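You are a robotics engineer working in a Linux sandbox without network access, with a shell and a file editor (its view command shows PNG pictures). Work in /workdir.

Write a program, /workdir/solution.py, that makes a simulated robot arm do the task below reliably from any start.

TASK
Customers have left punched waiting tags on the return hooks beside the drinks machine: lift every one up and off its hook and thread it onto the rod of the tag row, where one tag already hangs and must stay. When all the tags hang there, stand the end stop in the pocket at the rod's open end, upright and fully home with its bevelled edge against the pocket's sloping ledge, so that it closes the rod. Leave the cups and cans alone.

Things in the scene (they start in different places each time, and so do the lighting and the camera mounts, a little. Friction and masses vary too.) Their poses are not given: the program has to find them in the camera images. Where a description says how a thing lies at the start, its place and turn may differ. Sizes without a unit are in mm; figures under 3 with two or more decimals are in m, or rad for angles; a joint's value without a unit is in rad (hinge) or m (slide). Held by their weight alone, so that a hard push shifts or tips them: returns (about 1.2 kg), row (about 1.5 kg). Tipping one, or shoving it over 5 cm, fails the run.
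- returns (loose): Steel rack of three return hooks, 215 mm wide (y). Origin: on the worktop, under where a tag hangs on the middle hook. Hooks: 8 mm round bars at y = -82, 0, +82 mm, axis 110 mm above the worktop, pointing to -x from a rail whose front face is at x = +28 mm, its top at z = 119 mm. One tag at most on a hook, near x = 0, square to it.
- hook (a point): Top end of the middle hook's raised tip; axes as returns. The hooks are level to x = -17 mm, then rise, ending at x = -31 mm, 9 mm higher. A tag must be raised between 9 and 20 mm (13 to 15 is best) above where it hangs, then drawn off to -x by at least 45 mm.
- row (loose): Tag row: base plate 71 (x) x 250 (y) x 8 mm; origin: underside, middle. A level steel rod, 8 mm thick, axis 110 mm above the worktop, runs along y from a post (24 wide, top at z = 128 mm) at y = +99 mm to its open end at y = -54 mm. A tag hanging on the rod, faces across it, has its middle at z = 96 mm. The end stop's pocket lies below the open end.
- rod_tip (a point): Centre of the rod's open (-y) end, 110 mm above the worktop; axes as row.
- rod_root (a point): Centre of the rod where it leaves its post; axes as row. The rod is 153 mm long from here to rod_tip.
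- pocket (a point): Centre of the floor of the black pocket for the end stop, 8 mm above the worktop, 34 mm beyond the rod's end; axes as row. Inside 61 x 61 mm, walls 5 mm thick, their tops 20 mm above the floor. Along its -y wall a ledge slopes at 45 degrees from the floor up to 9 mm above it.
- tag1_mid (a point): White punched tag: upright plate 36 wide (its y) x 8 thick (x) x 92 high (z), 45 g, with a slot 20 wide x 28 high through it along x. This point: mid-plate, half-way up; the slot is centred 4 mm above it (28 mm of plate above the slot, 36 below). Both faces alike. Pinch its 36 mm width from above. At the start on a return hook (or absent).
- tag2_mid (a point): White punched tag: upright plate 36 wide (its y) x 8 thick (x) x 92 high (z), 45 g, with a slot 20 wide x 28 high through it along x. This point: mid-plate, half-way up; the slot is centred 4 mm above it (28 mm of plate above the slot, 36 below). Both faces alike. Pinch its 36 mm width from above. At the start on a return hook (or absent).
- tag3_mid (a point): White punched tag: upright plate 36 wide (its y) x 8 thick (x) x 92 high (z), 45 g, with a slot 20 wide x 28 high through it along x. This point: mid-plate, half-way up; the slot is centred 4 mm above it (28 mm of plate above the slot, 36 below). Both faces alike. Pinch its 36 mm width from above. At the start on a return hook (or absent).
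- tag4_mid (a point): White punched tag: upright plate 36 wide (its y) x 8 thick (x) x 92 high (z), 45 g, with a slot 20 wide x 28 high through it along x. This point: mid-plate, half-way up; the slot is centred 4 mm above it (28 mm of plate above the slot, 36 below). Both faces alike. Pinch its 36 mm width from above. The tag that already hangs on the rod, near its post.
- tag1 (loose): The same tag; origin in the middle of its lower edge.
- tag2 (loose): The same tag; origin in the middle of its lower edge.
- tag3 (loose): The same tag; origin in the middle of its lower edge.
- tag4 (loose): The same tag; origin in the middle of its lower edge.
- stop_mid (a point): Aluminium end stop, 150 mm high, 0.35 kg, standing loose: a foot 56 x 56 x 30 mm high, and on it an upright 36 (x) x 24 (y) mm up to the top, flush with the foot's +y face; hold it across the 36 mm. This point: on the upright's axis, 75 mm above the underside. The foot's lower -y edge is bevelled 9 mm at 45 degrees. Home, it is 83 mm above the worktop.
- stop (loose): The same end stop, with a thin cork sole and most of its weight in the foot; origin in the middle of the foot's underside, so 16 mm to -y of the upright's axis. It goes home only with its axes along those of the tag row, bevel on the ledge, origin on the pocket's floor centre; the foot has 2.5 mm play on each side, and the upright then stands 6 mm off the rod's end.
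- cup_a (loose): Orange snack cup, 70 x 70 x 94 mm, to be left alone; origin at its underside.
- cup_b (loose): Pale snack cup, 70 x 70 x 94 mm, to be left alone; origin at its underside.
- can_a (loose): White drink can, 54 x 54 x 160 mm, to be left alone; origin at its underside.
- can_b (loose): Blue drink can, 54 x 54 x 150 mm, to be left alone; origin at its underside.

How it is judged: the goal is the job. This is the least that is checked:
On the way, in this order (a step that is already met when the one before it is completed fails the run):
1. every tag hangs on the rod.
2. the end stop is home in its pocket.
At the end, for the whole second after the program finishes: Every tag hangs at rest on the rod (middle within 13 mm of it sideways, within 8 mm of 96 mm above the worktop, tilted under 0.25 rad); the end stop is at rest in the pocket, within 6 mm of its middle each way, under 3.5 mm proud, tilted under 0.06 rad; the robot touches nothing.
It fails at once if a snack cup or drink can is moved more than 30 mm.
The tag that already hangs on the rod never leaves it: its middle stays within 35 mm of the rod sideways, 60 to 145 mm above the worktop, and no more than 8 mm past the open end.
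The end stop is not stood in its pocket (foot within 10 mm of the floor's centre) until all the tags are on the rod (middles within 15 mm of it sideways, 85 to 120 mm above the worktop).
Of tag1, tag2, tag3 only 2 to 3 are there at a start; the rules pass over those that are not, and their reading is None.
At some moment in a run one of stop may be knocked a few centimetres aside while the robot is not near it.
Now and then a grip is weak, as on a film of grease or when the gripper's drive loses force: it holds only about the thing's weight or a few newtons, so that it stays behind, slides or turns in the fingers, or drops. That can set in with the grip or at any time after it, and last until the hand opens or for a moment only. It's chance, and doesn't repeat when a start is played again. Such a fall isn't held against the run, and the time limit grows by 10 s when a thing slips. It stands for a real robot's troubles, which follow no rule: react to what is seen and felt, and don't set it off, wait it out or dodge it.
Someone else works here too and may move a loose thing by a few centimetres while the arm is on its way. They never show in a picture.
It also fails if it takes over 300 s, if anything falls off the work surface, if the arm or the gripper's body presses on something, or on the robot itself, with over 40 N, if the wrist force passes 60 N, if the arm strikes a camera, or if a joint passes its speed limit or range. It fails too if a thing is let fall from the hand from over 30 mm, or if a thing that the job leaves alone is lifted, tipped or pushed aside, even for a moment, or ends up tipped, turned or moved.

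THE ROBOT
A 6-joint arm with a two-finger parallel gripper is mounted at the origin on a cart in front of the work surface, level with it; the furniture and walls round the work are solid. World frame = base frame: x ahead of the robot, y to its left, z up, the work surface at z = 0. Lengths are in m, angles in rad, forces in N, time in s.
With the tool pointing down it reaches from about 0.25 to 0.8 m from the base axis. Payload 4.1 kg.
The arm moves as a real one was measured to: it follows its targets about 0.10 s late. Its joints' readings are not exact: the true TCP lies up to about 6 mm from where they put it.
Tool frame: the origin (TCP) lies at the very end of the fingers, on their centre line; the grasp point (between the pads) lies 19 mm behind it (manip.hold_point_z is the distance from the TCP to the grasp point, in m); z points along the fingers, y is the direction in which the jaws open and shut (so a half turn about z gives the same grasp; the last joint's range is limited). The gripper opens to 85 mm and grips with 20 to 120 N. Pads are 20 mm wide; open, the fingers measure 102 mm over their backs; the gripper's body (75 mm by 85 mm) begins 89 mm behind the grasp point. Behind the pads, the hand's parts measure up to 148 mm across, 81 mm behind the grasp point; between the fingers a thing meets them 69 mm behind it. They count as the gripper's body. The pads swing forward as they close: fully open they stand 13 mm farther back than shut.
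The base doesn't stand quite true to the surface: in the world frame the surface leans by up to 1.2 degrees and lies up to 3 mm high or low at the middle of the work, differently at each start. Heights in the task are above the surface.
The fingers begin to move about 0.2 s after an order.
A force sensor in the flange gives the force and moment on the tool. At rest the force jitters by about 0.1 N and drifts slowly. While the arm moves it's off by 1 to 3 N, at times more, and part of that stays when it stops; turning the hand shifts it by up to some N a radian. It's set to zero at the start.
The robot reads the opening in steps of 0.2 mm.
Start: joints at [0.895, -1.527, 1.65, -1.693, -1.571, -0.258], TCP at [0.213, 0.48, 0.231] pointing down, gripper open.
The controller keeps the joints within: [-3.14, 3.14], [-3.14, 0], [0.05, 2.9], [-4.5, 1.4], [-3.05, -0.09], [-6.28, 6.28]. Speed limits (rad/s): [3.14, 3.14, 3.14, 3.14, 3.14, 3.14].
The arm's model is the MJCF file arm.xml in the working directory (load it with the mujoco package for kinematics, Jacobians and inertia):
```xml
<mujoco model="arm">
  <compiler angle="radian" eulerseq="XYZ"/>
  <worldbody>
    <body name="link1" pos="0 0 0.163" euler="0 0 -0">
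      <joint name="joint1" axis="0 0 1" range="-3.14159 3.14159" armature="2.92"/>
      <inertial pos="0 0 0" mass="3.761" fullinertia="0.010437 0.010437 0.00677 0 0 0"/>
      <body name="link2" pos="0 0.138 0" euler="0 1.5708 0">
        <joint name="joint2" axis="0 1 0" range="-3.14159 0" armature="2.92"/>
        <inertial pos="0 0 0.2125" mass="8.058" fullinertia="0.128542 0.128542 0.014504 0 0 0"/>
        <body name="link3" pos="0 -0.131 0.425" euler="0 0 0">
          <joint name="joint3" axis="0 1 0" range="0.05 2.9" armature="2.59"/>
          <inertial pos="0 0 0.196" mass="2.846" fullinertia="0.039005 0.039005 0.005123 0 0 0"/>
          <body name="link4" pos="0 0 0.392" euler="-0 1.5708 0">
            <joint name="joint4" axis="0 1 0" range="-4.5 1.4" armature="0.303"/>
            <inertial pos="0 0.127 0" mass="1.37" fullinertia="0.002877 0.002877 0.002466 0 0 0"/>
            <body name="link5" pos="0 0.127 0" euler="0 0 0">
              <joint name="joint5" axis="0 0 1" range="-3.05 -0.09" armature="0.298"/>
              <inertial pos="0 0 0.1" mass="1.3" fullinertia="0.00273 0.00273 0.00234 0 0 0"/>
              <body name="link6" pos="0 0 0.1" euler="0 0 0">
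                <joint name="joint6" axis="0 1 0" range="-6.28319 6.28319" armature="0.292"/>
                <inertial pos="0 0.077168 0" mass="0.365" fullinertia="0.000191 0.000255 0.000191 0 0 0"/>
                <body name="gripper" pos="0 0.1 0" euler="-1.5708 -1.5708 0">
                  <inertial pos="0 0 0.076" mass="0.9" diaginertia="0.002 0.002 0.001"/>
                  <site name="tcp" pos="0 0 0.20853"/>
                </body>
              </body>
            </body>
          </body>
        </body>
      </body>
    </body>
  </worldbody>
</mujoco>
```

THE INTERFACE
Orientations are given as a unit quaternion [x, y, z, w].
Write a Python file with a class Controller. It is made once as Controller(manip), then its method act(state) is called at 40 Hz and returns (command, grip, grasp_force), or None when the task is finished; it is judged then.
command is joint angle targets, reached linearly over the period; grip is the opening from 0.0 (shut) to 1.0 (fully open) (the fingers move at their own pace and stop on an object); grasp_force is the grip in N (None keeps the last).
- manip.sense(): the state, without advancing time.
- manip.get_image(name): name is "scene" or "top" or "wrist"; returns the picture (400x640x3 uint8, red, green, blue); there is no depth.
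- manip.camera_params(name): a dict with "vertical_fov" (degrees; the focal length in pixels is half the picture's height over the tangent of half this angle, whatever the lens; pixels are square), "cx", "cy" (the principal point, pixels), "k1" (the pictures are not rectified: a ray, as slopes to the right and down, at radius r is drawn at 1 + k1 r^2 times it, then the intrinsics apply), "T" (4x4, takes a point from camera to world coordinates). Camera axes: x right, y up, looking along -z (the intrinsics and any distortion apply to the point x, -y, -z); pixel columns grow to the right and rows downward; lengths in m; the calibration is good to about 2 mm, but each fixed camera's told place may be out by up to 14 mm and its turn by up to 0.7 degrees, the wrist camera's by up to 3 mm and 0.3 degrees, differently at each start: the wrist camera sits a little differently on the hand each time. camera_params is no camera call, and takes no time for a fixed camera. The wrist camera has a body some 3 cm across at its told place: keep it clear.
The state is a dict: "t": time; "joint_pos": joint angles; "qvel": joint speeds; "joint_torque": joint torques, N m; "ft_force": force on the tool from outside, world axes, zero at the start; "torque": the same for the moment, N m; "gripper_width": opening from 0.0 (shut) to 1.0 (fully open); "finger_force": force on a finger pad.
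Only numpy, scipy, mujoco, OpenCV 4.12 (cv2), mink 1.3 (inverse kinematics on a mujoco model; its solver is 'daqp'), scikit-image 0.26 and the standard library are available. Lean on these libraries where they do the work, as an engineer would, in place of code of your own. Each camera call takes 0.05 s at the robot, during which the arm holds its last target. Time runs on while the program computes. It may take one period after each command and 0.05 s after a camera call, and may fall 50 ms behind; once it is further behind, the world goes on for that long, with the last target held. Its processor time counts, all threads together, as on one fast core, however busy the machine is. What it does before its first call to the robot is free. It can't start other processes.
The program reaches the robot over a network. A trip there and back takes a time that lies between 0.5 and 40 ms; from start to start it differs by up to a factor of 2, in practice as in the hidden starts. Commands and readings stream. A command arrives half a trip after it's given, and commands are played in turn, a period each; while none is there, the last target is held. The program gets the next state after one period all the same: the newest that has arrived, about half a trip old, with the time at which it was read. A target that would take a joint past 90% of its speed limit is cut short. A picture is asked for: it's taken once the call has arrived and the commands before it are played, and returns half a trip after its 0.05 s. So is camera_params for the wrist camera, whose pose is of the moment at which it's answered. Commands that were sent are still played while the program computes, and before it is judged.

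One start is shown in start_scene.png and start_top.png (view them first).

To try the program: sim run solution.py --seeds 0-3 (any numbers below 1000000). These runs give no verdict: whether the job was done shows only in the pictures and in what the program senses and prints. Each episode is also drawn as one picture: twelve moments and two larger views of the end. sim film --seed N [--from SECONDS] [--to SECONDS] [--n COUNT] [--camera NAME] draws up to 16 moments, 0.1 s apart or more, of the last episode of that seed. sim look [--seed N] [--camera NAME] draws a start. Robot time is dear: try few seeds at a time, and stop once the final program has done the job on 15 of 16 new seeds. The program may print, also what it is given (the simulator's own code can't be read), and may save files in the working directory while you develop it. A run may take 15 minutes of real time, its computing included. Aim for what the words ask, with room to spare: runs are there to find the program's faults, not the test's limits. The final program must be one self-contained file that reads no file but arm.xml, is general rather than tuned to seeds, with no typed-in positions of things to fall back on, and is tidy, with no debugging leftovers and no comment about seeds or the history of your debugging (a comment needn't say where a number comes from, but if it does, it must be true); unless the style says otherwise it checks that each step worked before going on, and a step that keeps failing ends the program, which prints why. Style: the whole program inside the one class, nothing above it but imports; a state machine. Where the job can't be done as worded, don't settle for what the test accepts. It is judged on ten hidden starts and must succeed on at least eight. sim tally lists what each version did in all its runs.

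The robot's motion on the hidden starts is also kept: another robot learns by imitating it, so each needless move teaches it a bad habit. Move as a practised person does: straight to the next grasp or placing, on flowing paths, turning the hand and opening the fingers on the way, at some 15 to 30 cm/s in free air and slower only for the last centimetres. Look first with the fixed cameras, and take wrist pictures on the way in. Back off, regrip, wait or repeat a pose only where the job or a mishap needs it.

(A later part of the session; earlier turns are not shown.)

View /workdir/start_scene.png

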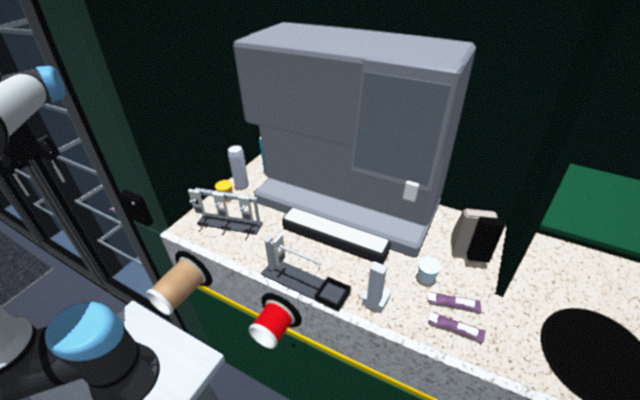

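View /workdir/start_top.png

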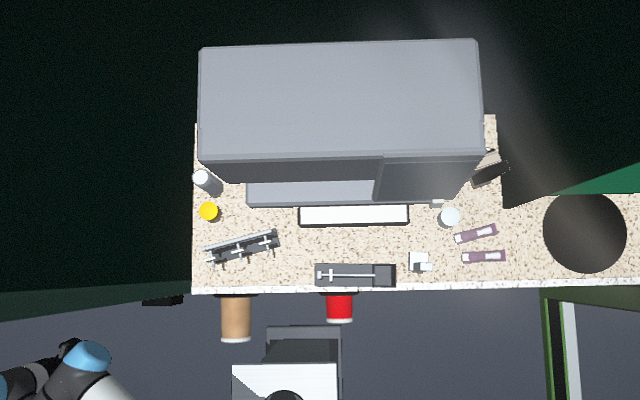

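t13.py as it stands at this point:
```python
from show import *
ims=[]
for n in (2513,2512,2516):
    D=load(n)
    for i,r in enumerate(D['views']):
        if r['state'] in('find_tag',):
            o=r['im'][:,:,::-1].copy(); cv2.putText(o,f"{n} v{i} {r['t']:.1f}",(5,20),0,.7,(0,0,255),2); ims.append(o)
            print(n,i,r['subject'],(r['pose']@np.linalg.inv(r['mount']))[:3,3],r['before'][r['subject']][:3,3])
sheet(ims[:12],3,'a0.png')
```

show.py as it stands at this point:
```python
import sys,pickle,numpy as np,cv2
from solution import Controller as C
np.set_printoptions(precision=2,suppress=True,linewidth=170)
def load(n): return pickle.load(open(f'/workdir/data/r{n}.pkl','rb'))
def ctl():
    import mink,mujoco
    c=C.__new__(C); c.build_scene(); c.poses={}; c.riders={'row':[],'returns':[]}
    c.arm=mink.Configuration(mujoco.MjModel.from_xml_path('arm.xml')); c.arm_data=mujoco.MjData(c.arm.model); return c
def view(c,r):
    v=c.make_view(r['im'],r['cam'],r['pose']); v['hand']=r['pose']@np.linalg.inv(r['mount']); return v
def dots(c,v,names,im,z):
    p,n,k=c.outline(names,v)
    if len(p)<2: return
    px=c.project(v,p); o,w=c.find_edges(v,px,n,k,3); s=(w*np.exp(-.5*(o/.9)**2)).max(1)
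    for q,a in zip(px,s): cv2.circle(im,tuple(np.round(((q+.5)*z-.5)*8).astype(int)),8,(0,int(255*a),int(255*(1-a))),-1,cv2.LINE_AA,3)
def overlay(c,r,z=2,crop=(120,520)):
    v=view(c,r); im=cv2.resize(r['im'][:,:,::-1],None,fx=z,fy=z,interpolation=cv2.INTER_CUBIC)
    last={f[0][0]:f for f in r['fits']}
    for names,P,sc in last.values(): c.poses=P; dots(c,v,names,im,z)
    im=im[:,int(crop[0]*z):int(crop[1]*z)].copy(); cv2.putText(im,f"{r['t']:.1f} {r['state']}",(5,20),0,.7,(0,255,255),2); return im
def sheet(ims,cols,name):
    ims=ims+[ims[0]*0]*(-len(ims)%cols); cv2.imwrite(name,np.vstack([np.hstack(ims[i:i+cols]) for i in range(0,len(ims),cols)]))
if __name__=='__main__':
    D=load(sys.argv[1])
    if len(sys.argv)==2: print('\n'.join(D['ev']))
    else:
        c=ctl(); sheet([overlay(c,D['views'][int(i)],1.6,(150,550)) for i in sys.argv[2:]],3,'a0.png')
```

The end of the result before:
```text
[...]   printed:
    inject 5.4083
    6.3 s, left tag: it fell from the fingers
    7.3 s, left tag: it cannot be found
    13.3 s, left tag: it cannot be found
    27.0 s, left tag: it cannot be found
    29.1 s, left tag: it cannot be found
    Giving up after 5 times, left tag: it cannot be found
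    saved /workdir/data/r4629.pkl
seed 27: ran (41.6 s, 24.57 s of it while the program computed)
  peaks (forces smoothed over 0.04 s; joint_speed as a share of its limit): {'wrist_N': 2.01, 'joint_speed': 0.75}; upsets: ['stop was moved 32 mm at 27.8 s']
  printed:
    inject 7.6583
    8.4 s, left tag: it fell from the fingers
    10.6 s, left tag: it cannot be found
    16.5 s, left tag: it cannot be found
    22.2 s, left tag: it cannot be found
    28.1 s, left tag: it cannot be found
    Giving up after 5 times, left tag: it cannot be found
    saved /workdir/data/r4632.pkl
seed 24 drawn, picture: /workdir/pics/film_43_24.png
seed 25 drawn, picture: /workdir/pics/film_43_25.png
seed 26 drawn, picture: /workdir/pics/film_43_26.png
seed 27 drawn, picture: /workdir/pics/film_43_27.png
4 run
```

```bash
cd /workdir && python3 show.py 4630; cat > t13.py <<'E'
from show import *
ims=[]
for n in map(int,sys.argv[1:]):
    D=load(n); k=0
    for i,r in enumerate(D['views']):
        if r['state'] in('find_tag',) and k<2:
            k+=1; o=r['im'][:,:,::-1].copy(); cv2.putText(o,f"{n} v{i} {r['t']:.1f}",(5,20),0,.7,(0,0,255),2); ims.append(o)
            print(n,i,r['subject'],(r['pose']@np.linalg.inv(r['mount']))[:3,3],r['before'][r['subject']][:3,3])
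    if k==1: ims.append(o)
    ims.append(D['end'][0][:,:,::-1].copy())
sheet(ims[:12],3,'a0.png')
E
python3 t13.py 4630 4628 4629 4632
```

View /workdir/a0.png

```text
0.02 >> survey None
0.04    v0 row score 0.72 world [444.6 68.7 0.0] [-9.3 -0.0 0.0] 55 ms
0.04    v0 returns score 0.68 world [419.4 -249.9 -0.1] [-5.5 -0.0 0.0] 40 ms
0.04    v0 stop score 0.57 world [467.5 -456.2 -0.0] [176.7 0.0 -0.0] 88 ms
0.04    v1 returns score 0.72 world [419.9 -249.4 -1.7] [-5.6 -0.4 0.5] 12 ms
0.04    v1 left tag score 0.83 returns [3.5 81.7 96.0] [-1.0 0.5 0.0] 4 ms
0.04    v1 middle tag score 0.48 returns [-1.6 0.2 96.0] [0.8 0.0 -0.0] 4 ms
0.04    v1 right tag score 0.59 returns [-1.2 -81.4 96.0] [1.0 -0.3 -0.2] 4 ms
0.04    v1 returns score 0.63 world [427.9 -254.5 -11.4] [-5.1 -0.5 0.4] 20 ms
0.04    v1 left tag score 0.61 returns [3.8 81.9 95.9] [-1.7 -1.2 0.9] 4 ms
0.04    v1 middle tag score 0.14 returns [-3.5 0.4 95.9] [0.4 -1.3 0.2] 4 ms
0.04    v1 right tag score 0.61 returns [-2.2 -82.6 95.9] [-2.1 -1.7 0.1] 4 ms
0.51    v2 left finger score 0.55 hand [3.0 44.4 14.9] [-0.0 0.0 -180.0] 9 ms
1.61 >> reach_tag left tag
3.72    v3 returns score 0.55 world [428.5 -268.1 -3.2] [-6.1 -1.3 0.4] 36 ms
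3.72    v3 left tag score 0.60 returns [4.2 82.4 96.3] [-0.4 0.1 -0.5] 8 ms
3.72    v3 middle tag score 0.14 returns [0.1 1.4 96.0] [0.5 0.5 0.7] 4 ms
3.72    v3 right tag score 0.67 returns [-1.1 -82.1 95.8] [-0.5 0.3 -0.6] 8 ms
3.72 >> grasp left tag
4.92 >> unhook left tag
5.36    v4 left tag score 0.64 hand [-0.5 0.1 -4.3] [179.8 0.0 -0.3] 4 ms
5.36    v4 left tag score 0.65 hand [-1.6 -0.1 -7.2] [-179.7 0.5 -0.3] 20 ms
5.81 >> bring_tag left tag
7.03 INJECT
7.52    v5 row score 0.73 world [455.1 50.6 -0.1] [-9.5 -0.5 0.2] 36 ms
7.52    v5 left tag score 0.03 hand [-1.4 0.1 -3.5] [-179.8 -1.0 -0.4] 4 ms
7.52    v5 left tag score 0.20 hand [3.3 -0.1 -27.1] [179.3 3.4 -0.3] 20 ms
7.52    v5 left tag score 0.37 hand [-10.7 1.0 4.2] [-179.2 -27.6 -0.6] 76 ms
7.67 >> lost_hold left tag
8.03 >> find_tag left tag
9.66    v6 row score 0.77 world [455.6 50.6 -0.4] [-9.4 -0.5 0.1] 32 ms
9.66    v6 left tag score 0.45 row [51.3 -13.3 5.2] [-48.7 -84.6 -121.6] 941 ms
9.66 >> pick_up left tag
12.03    v7 left tag score 0.59 row [52.5 -14.0 6.8] [1.3 -78.3 -172.0] 16 ms
16.28    v8 left tag score 0.64 row [50.8 -15.0 6.0] [3.2 -72.8 -174.3] 12 ms
19.29    v9 left tag score 0.57 hand [17.4 0.1 -2.4] [-1.9 -78.2 -178.3] 4 ms
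19.29    v9 left tag score 0.58 hand [17.8 0.2 -1.3] [-0.5 -78.7 -179.6] 20 ms
19.29 >> lay_down left tag
24.83 >> find_tag left tag
27.27    v10 row score 0.81 world [455.5 51.1 -0.6] [-9.4 -0.5 0.1] 32 ms
27.27    v10 returns score 0.78 world [428.4 -268.5 -1.6] [-6.0 -1.2 0.4] 28 ms
27.27    v10 left tag score 0.55 row [85.9 -115.6 -0.7] [170.5 -78.5 109.4] 957 ms
27.27 >> pick_up left tag
30.38    v11 left tag score 0.55 row [87.0 -117.7 -1.3] [-175.1 -81.5 95.2] 12 ms
31.15    v12 left tag score 0.57 row [86.6 -117.6 -1.3] [-177.2 -82.5 97.4] 12 ms
33.53    v13 left tag score 0.40 hand [-28.7 -0.5 -9.5] [-95.3 -88.2 -84.5] 4 ms
33.53    v13 left tag score 0.40 hand [-27.5 -0.2 -7.3] [-113.6 -87.6 -66.0] 24 ms
33.53    v13 left tag score 0.41 hand [-27.1 -0.2 -6.7] [-124.9 -87.1 -54.7] 84 ms
33.53 >> bring_tag left tag
35.17    v14 row score 0.54 world [454.4 56.7 0.7] [-9.2 -0.5 0.0] 28 ms
35.17    v14 left tag score 0.44 hand [-28.8 -0.5 -9.3] [-72.2 -86.6 -107.8] 4 ms
35.17    v14 left tag score 0.44 hand [-28.8 -0.5 -9.3] [-72.2 -86.6 -107.8] 20 ms
35.17    v14 left tag score 0.44 hand [-28.7 -0.5 -9.1] [-70.2 -86.5 -109.8] 91 ms
36.14 >> thread left tag
36.25    v15 row score 0.68 world [455.1 57.2 0.8] [-9.1 -0.3 0.0] 12 ms
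36.25    v15 left tag score 0.54 hand [-28.4 -0.4 -8.7] [-82.0 -86.0 -98.0] 4 ms
36.25    v15 left tag score 0.54 hand [-28.4 -0.4 -8.7] [-82.0 -86.0 -98.0] 20 ms
37.23 >> release_tag left tag
37.60 >> find_tag left tag
39.81    v16 row score 0.71 world [456.1 50.0 0.9] [-9.5 -0.5 0.3] 44 ms
39.81    v16 left tag score 0.22 row [-4.4 43.2 96.0] [-88.5 -0.6 -0.2] 16 ms
39.81    v16 left tag score 0.20 row [-24.9 70.7 12.6] [12.8 -87.6 -99.2] 907 ms
39.81    v16 left tag score 0.20 row [1.3 68.0 26.0] [8.7 -71.5 163.0] 1421 ms
39.81    v16 left tag score 0.32 row [-18.4 65.9 39.7] [-93.5 -55.5 3.6] 2771 ms
39.81 >> find_tag left tag
45.59    v17 row score 0.71 world [455.8 50.4 0.4] [-9.4 -0.5 0.2] 40 ms
45.59    v17 left tag score 0.35 row [-1.6 -50.2 96.0] [-90.7 0.5 -0.1] 24 ms
45.59 >> reach_tag right tag
47.46    v18 returns score 0.61 world [428.2 -267.0 -3.8] [-6.0 -1.1 0.5] 36 ms
47.46    v18 middle tag score 0.22 returns [-17.1 3.6 95.8] [1.7 -1.6 1.5] 8 ms
47.46    v18 right tag score 0.63 returns [-0.7 -82.0 95.9] [0.2 -0.3 0.1] 8 ms
47.46 >> grasp right tag
48.48 >> unhook right tag
48.92    v19 right tag score 0.64 hand [-0.2 0.0 -4.1] [-179.8 -0.0 -0.0] 4 ms
48.92    v19 right tag score 0.64 hand [-0.2 0.0 -4.1] [-179.8 -0.0 -0.0] 20 ms
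49.34 >> bring_tag right tag
51.27    v20 row score 0.71 world [455.1 50.8 -1.0] [-9.4 -0.4 0.0] 35 ms
51.27    v20 right tag score 0.68 hand [-0.5 0.1 -5.2] [-179.9 0.5 -0.2] 0 ms
51.27    v20 right tag score 0.69 hand [-1.3 -0.1 -7.1] [-179.6 0.9 -0.1] 23 ms
52.15 >> thread right tag
52.26    v21 row score 0.72 world [455.7 51.0 -1.6] [-9.5 -0.4 0.1] 12 ms
52.26    v21 right tag score 0.59 hand [-0.7 0.0 -5.4] [-179.7 0.7 -0.1] 4 ms
52.26    v21 right tag score 0.59 hand [-0.7 0.0 -5.4] [-179.7 0.7 -0.1] 24 ms
53.03 >> release_tag right tag
53.49    v22 right tag score 0.39 row [0.2 12.8 96.9] [-90.2 0.6 1.2] 16 ms
53.92 >> reach_stop stop
56.38    v23 stop score 0.12 world [501.0 -427.3 -2.2] [176.0 1.3 -0.5] 24 ms
56.38    v23 stop score 0.49 world [399.9 -465.1 -8.7] [-174.5 0.6 -0.6] 593 ms
56.38 >> reach_stop stop
57.64    v24 stop score 0.60 world [400.2 -464.8 -9.3] [-174.7 -0.6 -0.6] 28 ms
57.64 >> grasp stop
58.62 >> lift_stop stop
59.10    v25 stop score 0.51 hand [-15.9 0.0 -102.5] [-90.2 -0.1 0.1] 4 ms
59.10    v25 stop score 0.51 hand [-15.9 0.0 -102.5] [-90.2 -0.1 0.1] 20 ms
59.10 >> bring_stop stop
61.88    v26 row score 0.77 world [455.0 51.0 -3.1] [-9.5 -0.4 0.3] 35 ms
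61.88    v26 stop score 0.58 hand [-15.6 0.2 -101.8] [-89.5 -0.0 0.0] 4 ms
61.88    v26 stop score 0.59 hand [-15.5 0.3 -102.2] [-89.7 -0.0 0.1] 16 ms
62.71 >> seat_stop stop
62.87    v27 row score 0.75 world [455.6 50.8 -2.2] [-9.4 -0.4 0.3] 12 ms
62.87    v27 stop score 0.66 hand [-15.5 0.3 -101.9] [-90.0 0.0 0.3] 4 ms
62.87    v27 stop score 0.66 hand [-15.5 0.2 -101.6] [-90.0 -0.0 0.2] 16 ms
64.72 >> release_stop stop
65.15    v28 row score 0.76 world [455.7 50.9 -2.0] [-9.5 -0.4 0.3] 4 ms
65.15    v28 stop score 0.70 world [441.0 -35.9 6.3] [-8.8 -0.5 0.9] 4 ms
65.15 >> finish stop
4630 6 left tag [ 0.49 -0.04  0.19] [ 0.44 -0.04  0.22]
4630 10 left tag [ 0.49 -0.07  0.19] [ 0.52 -0.07  0.01]
4628 5 left tag [ 0.49 -0.13  0.19] [ 0.42 -0.13  0.21]
4628 6 left tag [ 0.49 -0.21  0.19] [ 0.42 -0.13  0.21]
4629 5 left tag [0.49 0.15 0.19] [0.47 0.15 0.21]
4629 6 left tag [0.49 0.07 0.19] [0.47 0.15 0.21]
4632 7 left tag [0.49 0.03 0.19] [0.42 0.03 0.08]
4632 8 left tag [ 0.49 -0.05  0.19] [0.42 0.03 0.08]
```

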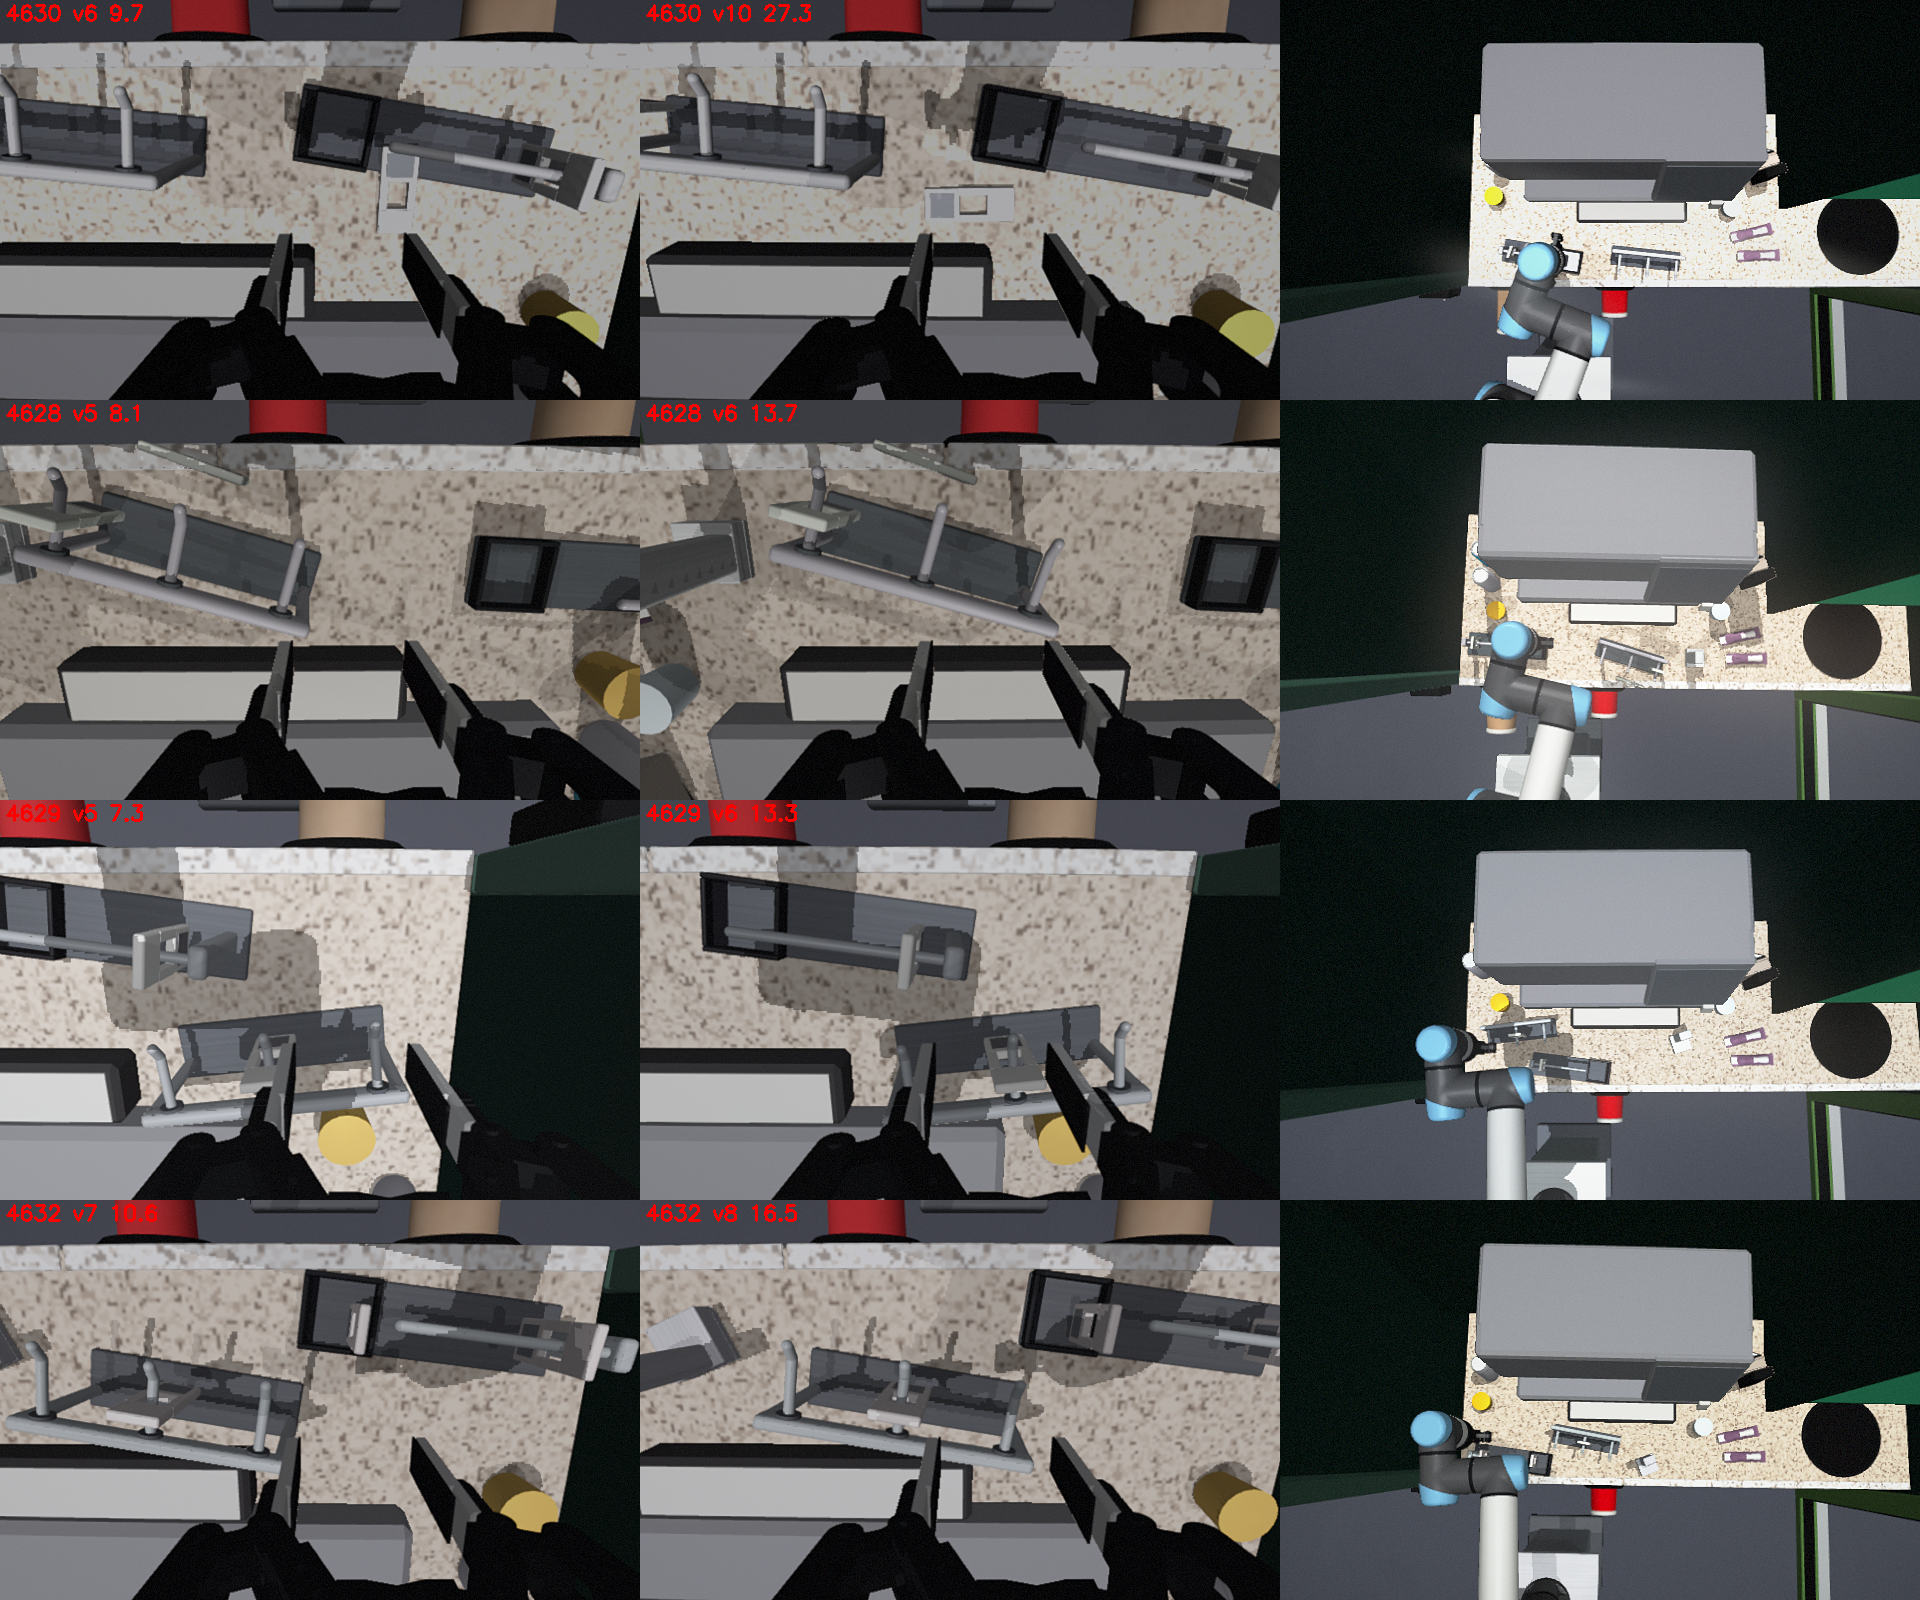

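```bash
cd /workdir && sim film --seed 26 --from 5.4 --to 7.0 --n 16 --camera top; python3 show.py 4630 7 8 9 12 13 15 16 17 22
```

View /workdir/pics/film_43_24.png

View /workdir/a0.png

```text
picture: /workdir/pics/part_0_26.png
```

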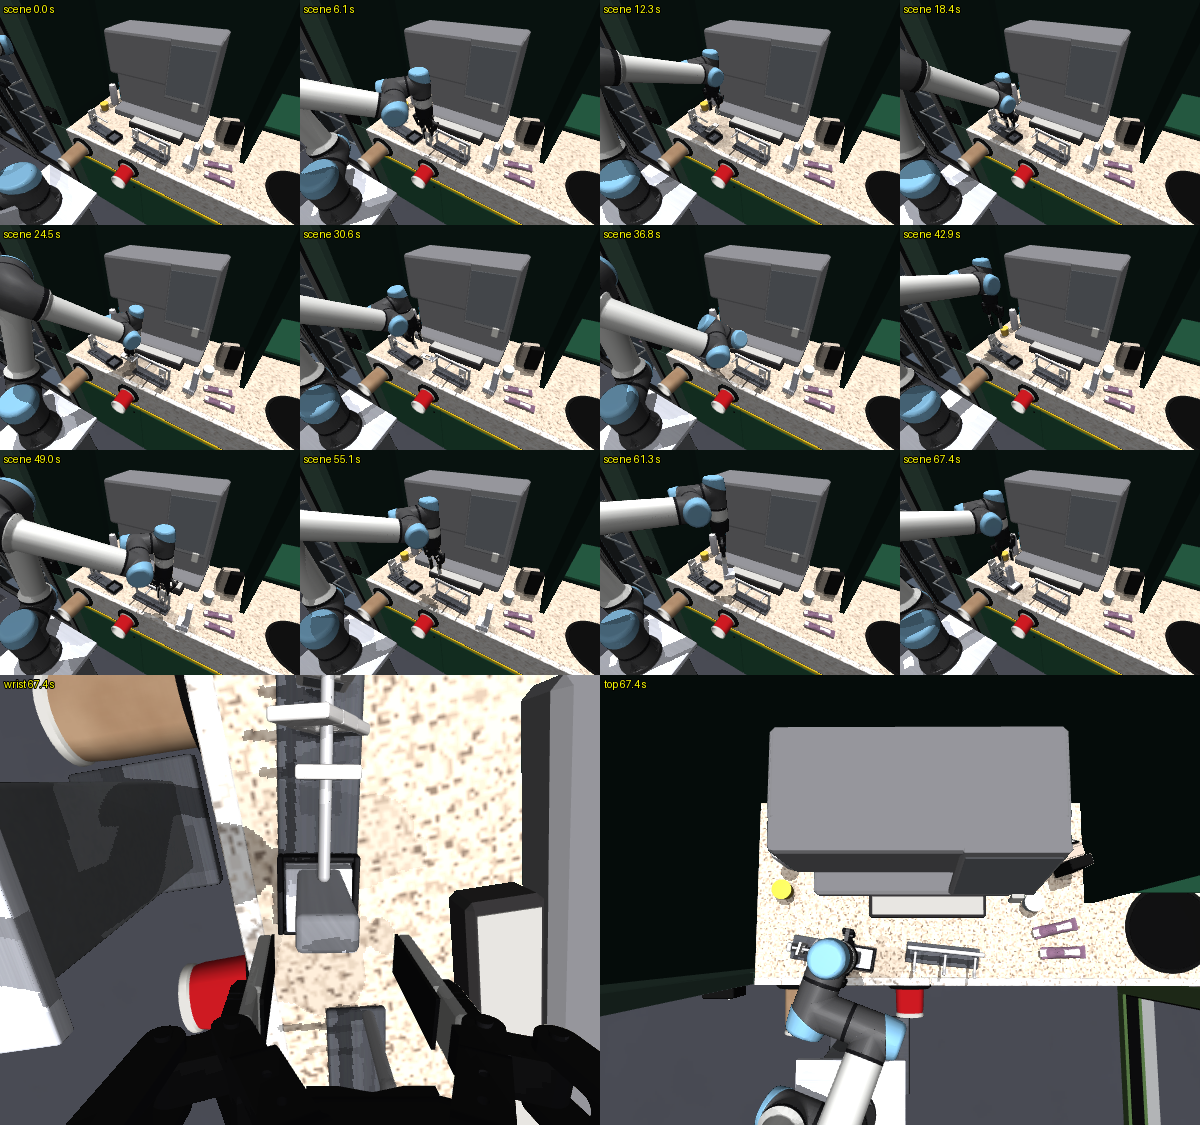

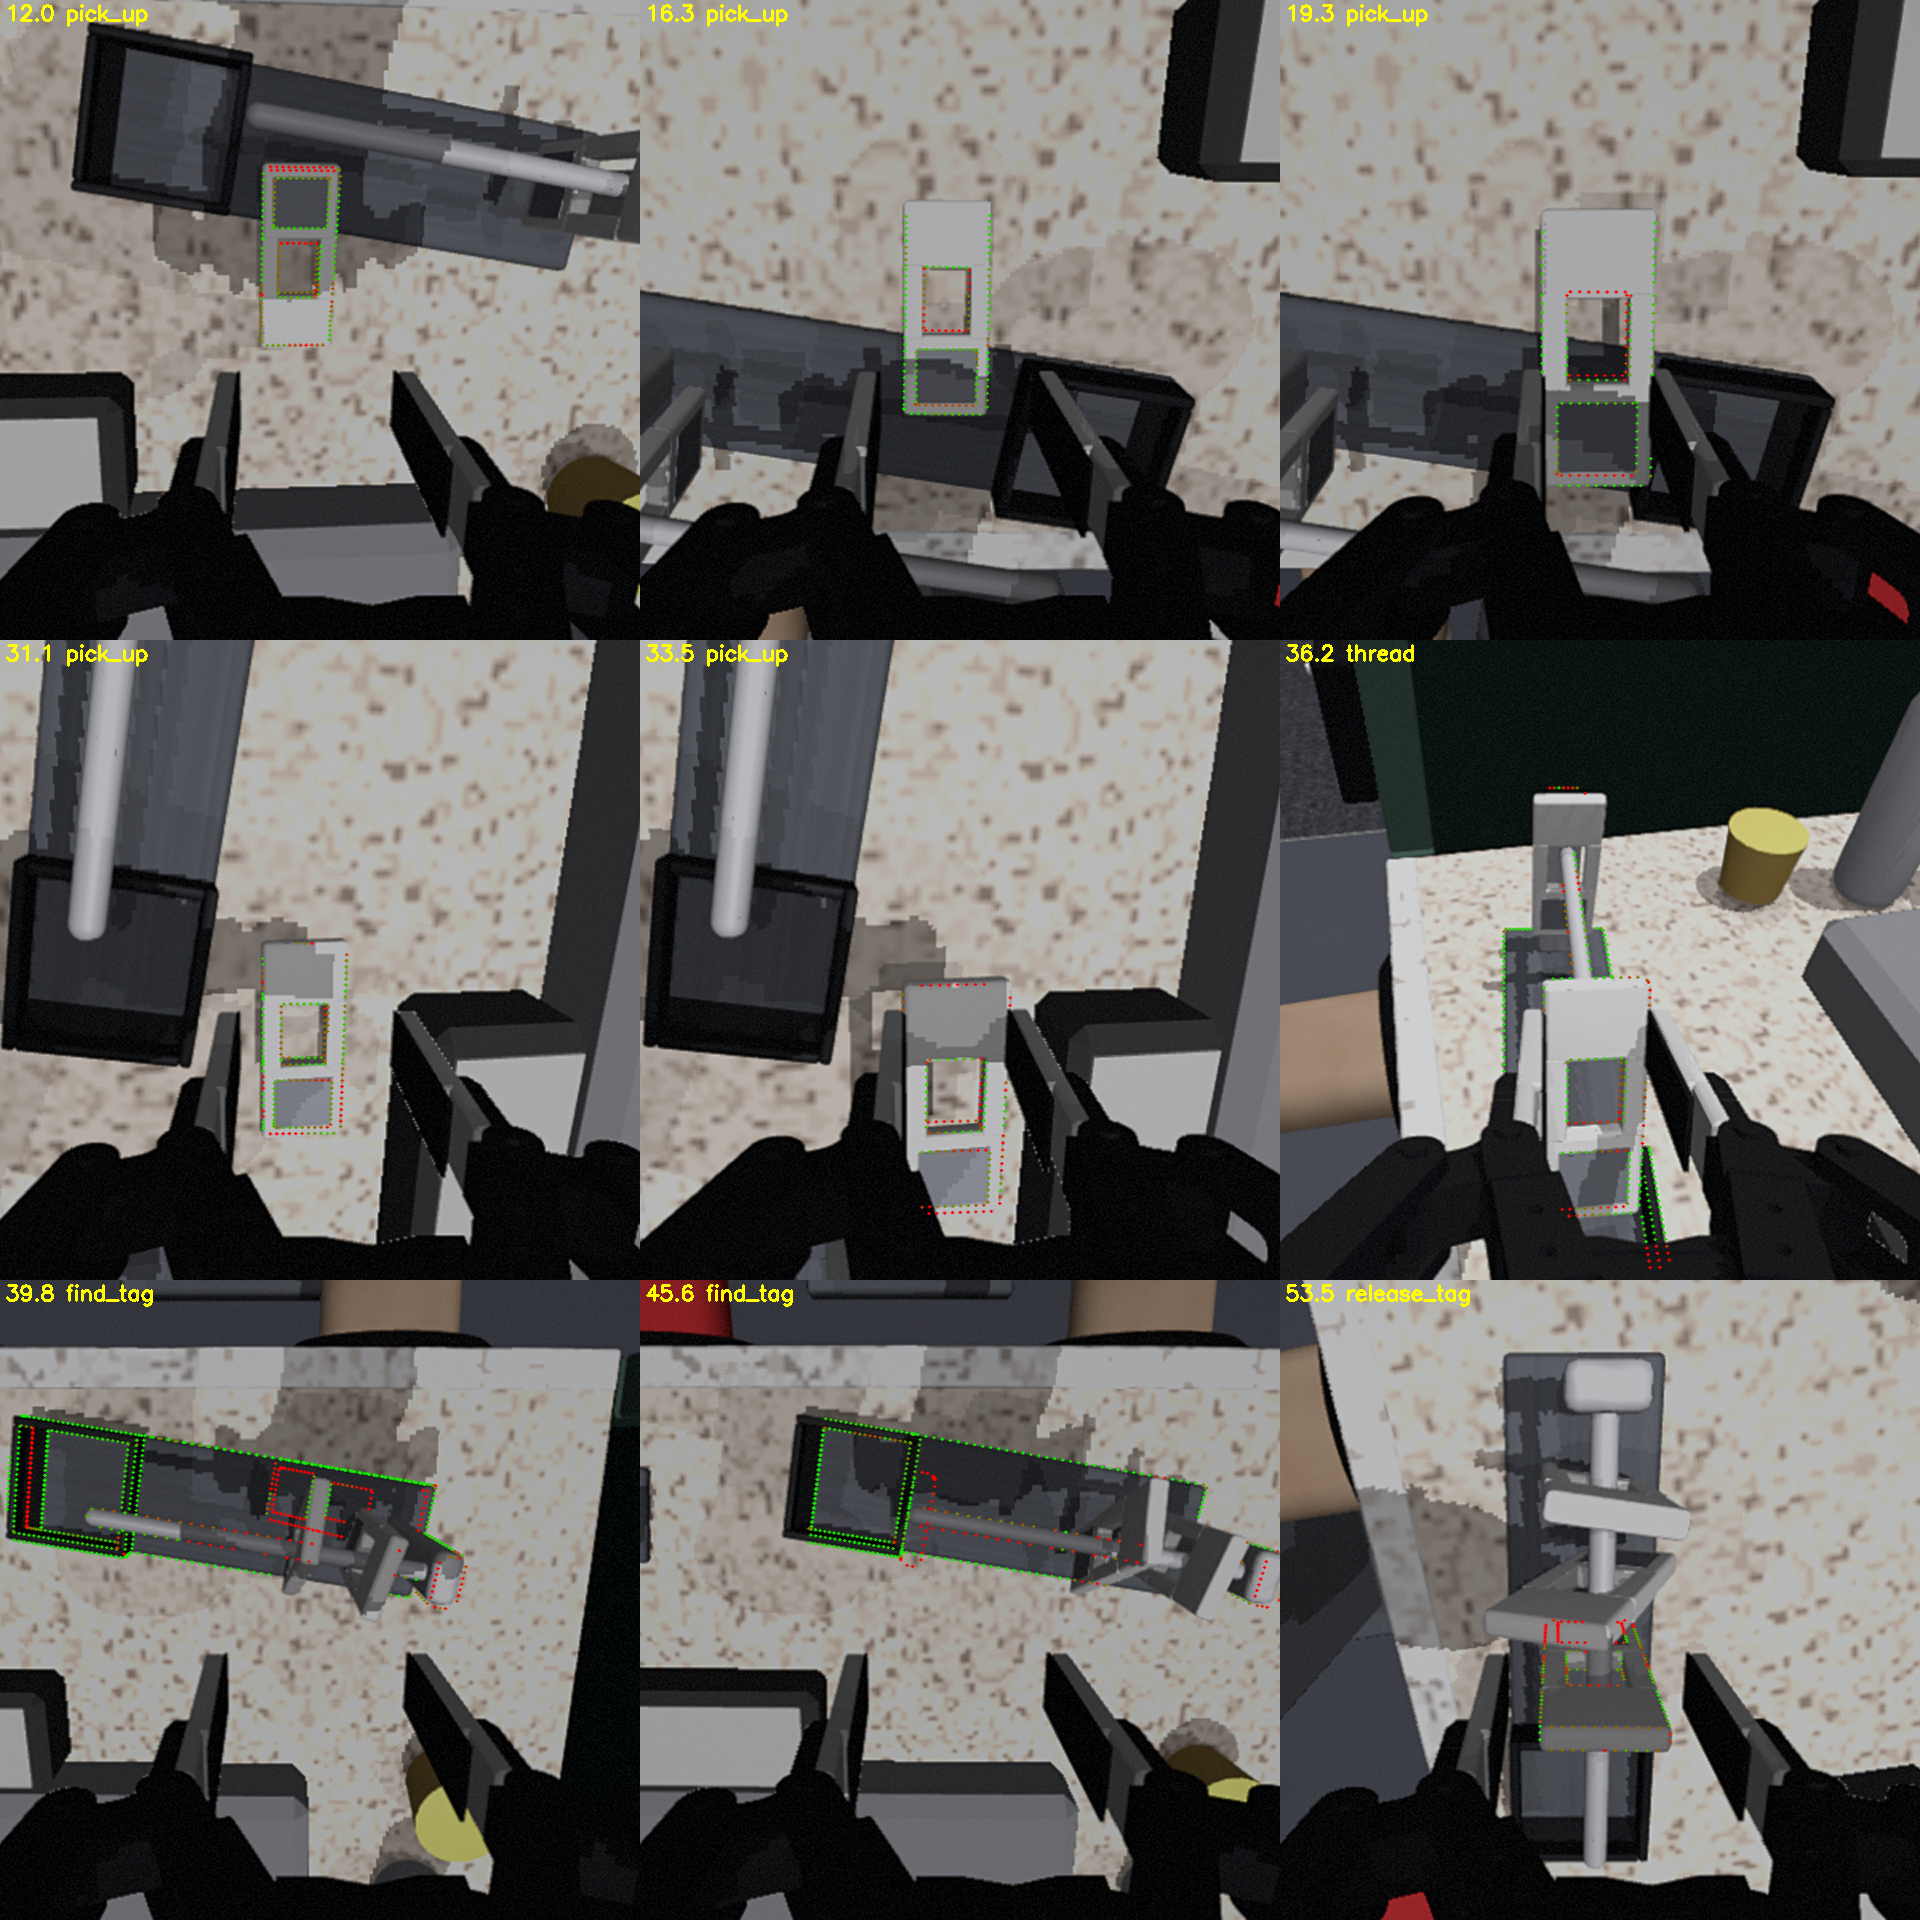

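View /workdir/pics/part_0_26.png

```bash
cd /workdir && cat > t16.py <<'E'
from show import *
import glob
c=ctl()
for f in sorted(glob.glob('data/r*.pkl')):
    D=load(f[6:-4])
    for i,r in enumerate(D['views']):
        if r['state']=='release_tag' and r['fits']:
            v=view(c,r); names,P,sc=r['fits'][-1]; c.poses=dict(P); T=np.linalg.inv(P['row'])@P[names[0]]
            print(f[6:-4],i,'%.2f'%sc,len(c.outline(names,v)[0]),(T[:3,3]*1000).round(1),Rotation.from_matrix(T[:3,:3]).as_euler('ZYX',degrees=True).round(1))
L=load(4630)['log']; F=np.array([np.linalg.norm(l[0]['ft_force']) for l in L]); k=F.argmax(); print([(round(l[0]['t'],2),l[2],l[0]['ft_force'].round(1).tolist()) for l in L[k-6:k+8]])
E
python3 t16.py
```

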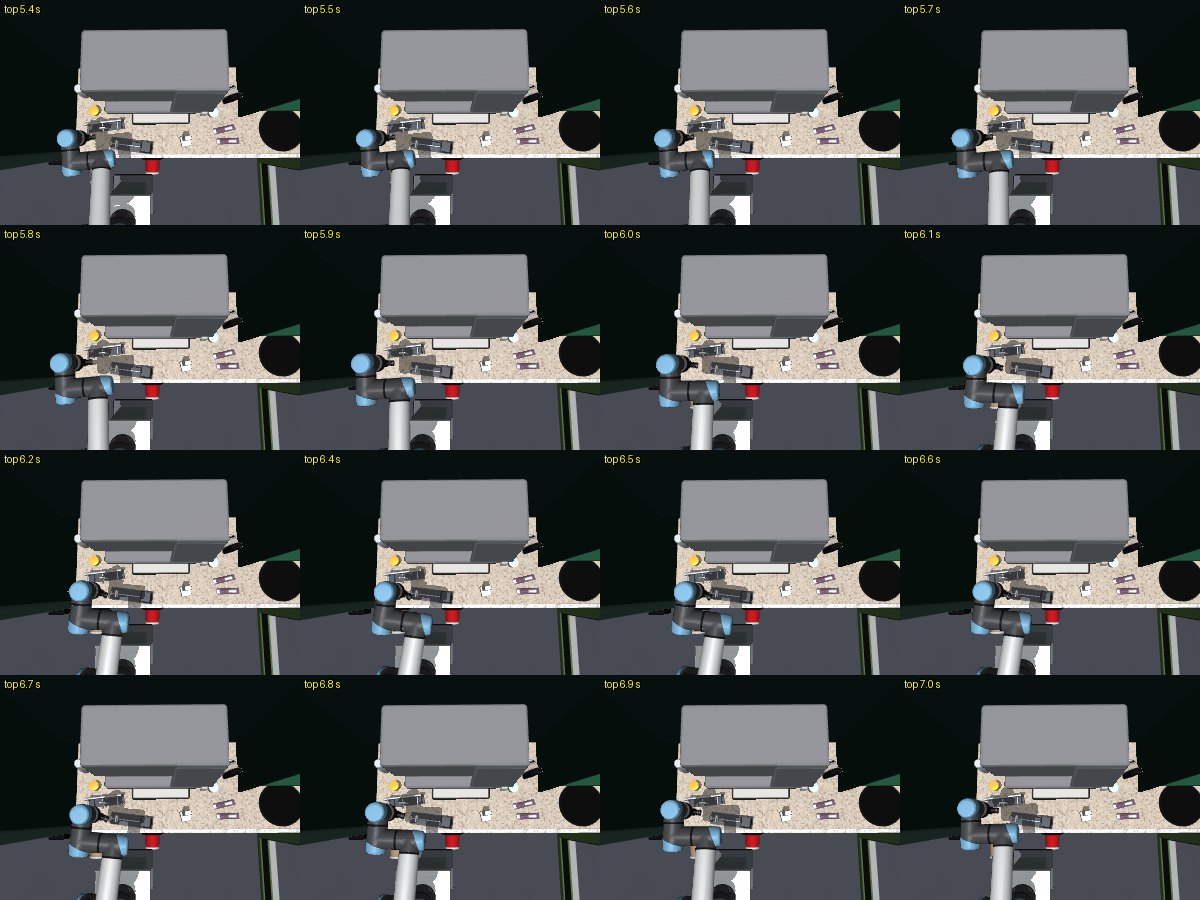

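```text
Traceback (most recent call last):
  File "/workdir/t16.py", line 9, in <module>
    print(f[6:-4],i,'%.2f'%sc,len(c.outline(names,v)[0]),(T[:3,3]*1000).round(1),Rotation.from_matrix(T[:3,:3]).as_euler('ZYX',degrees=True).round(1))
                                  ~~~~~~~~~^^^^^^^^^
  File "/workdir/solution.py", line 960, in outline
    hit, distance, tone = self.cast(eye, np.array([points + aside, points - aside]))
                          ~~~~~~~~~^^^^^^^^^^^^^^^^^^^^^^^^^^^^^^^^^^^^^^^^^^^^^^^^^
  File "/workdir/solution.py", line 929, in cast
    self.update_scene()
    ~~~~~~~~~~~~~~~~~^^
  File "/workdir/solution.py", line 921, in update_scene
    index = self.scene.body(name).mocapid[0]
            ~~~~~~~~~~~~~~~^^^^^^
KeyError: "Invalid name 'first tag'. Valid names: ['hanging tag', 'left finger', 'left tag', 'middle tag', 'palm', 'returns', 'right finger', 'right tag', 'row', 'stop', 'world']"
```

```bash
cd /workdir && sed -i "s/c.poses=dict(P); T=/c.poses={k:x for k,x in P.items() if k in c.edges}; T=/; s/if r\['state'\]=='release_tag' and r\['fits'\]:/if r['state']=='release_tag' and r['fits'] and r['fits'][-1][0][0] in c.edges:/" t16.py && python3 t16.py
```

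```text
Traceback (most recent call last):
  File "/workdir/t16.py", line 9, in <module>
    print(f[6:-4],i,'%.2f'%sc,len(c.outline(names,v)[0]),(T[:3,3]*1000).round(1),Rotation.from_matrix(T[:3,:3]).as_euler('ZYX',degrees=True).round(1))
                                                                                 ^^^^^^^^
NameError: name 'Rotation' is not defined
```

```bash
cd /workdir && sed -i 's/^import sys,pickle/from scipy.spatial.transform import Rotation\nimport sys,pickle/' show.py && python3 t16.py
```

```text
1727 6 0.46 138 [ 0.8 38.6 95.1] [-91.5   0.2   3. ]
1727 11 0.49 68 [ 0.6 14.3 95.4] [-91.1   0.5   3.6]
1727 16 0.47 75 [  0.4 -12.3  95.5] [-89.8  -1.    2.7]
1884 6 0.61 142 [-0.  38.5 95.9] [-89.4  -0.1   0.9]
1884 11 0.58 64 [ 0. 14. 96.] [-89.3   0.4   1.1]
1884 16 0.66 63 [ -0.1 -11.2  95.8] [-89.2   0.4   0.2]
1888 6 0.60 141 [-0.1 38.  95.8] [-90.1   0.2   0.4]
1888 11 0.61 64 [-0.1 13.4 95.5] [-90.4   0.9   0.6]
1889 6 0.51 139 [ 0.9 38.2 95.4] [-90.5  -0.4   2.7]
1889 11 0.54 68 [ 0.4 13.9 95.6] [-90.5   0.5   1.3]
1889 16 0.52 66 [  0.  -10.9  95.4] [-90.7   0.7   1.2]
1891 6 0.45 141 [ 0.3 37.6 96.1] [-89.8  -0.3   0.5]
1891 11 0.52 64 [ 0.2 13.1 95.9] [-90.2   0.5   0.9]
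1891 18 0.48 67 [  0.2 -12.5  95.7] [-89.9  -0.3   0.8]
1922 7 0.47 122 [-0.1 69.4 95.9] [-90.3  -0.2   0. ]
1922 12 0.51 127 [-0.2 39.5 95.3] [-90.4   0.3   0.3]
1930 6 0.44 139 [ 0.7 38.3 96.1] [-90.6  -0.3   4.5]
1930 11 0.46 117 [ 0.2 38.9 96. ] [-90.8   0.4   3.3]
1933 6 0.54 137 [-0.5 37.6 95.5] [-90.1  -0.5  -0.6]
1933 13 0.52 35 [-0.5 37.5 95.9] [-90.2  -0.4  -0.4]
1941 8 0.41 140 [-0.3 38.8 95.3] [-91.3  -0.4   1.6]
1941 15 0.50 67 [-0.3 14.6 95.3] [-90.4   0.7   0.2]
2384 7 0.46 127 [ 0.1 36.8 96.7] [-89.4  -0.    0. ]
2384 13 0.60 67 [-0.1 12.1 96.6] [-90.1   0.1   0.3]
2385 7 0.52 132 [ 0.2 37.1 96.6] [-89.2   0.3   1.5]
2385 12 0.54 62 [ 0.  12.5 96.4] [-90.2   0.2   0.1]
2386 7 0.52 133 [ 0.2 36.4 96.6] [-89.8   0.3  -1. ]
2386 12 0.54 77 [ 0.4 11.3 96.9] [-89.5   0.2  -1. ]
2386 17 0.60 73 [ -0.  -13.8  96.5] [-90.1  -0.1  -0.9]
2388 7 0.55 127 [ 0.4 37.5 96. ] [-89.9   0.    1.3]
2388 12 0.53 73 [-0.  11.3 96.5] [-89.5  -0.    0.2]
2428 7 0.38 126 [ 0.  37.4 96.1] [-90.1  -0.6   0.1]
2428 12 0.49 67 [ 0.  12.2 96. ] [-90.3  -0.2  -0.9]
2436 7 0.47 132 [-0.1 36.5 96.7] [-90.2   0.4  -0.9]
2436 12 0.52 67 [ 0.6 10.8 96.6] [-90.1   0.1  -0.2]
4630 22 0.39 142 [ 0.2 12.8 96.9] [-90.2   0.6   1.2]
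[(32.15, 'pick_up', [-0.3, -0.4, -0.8]), (32.17, 'pick_up', [-0.0, -0.3, -0.0]), (32.2, 'pick_up', [-0.1, -0.3, 0.1]), (32.23, 'pick_up', [-4.7, 0.9, 11.0]), (32.25, 'pick_up', [-8.7, 2.3, 17.6]), (32.27, 'pick_up', [-11.7, 3.0, 22.7]), (32.3, 'pick_up', [-12.8, 3.1, 24.4]), (32.33, 'pick_up', [-9.1, 2.2, 15.1]), (32.35, 'pick_up', [-4.3, 0.5, 5.8]), (32.38, 'pick_up', [-1.3, -0.5, -0.2]), (32.4, 'pick_up', [0.1, -0.9, -0.3]), (32.42, 'pick_up', [-0.5, -0.7, 0.0]), (32.45, 'pick_up', [-0.4, -0.6, 0.1]), (32.48, 'pick_up', [-0.5, -0.7, -0.2])]
```

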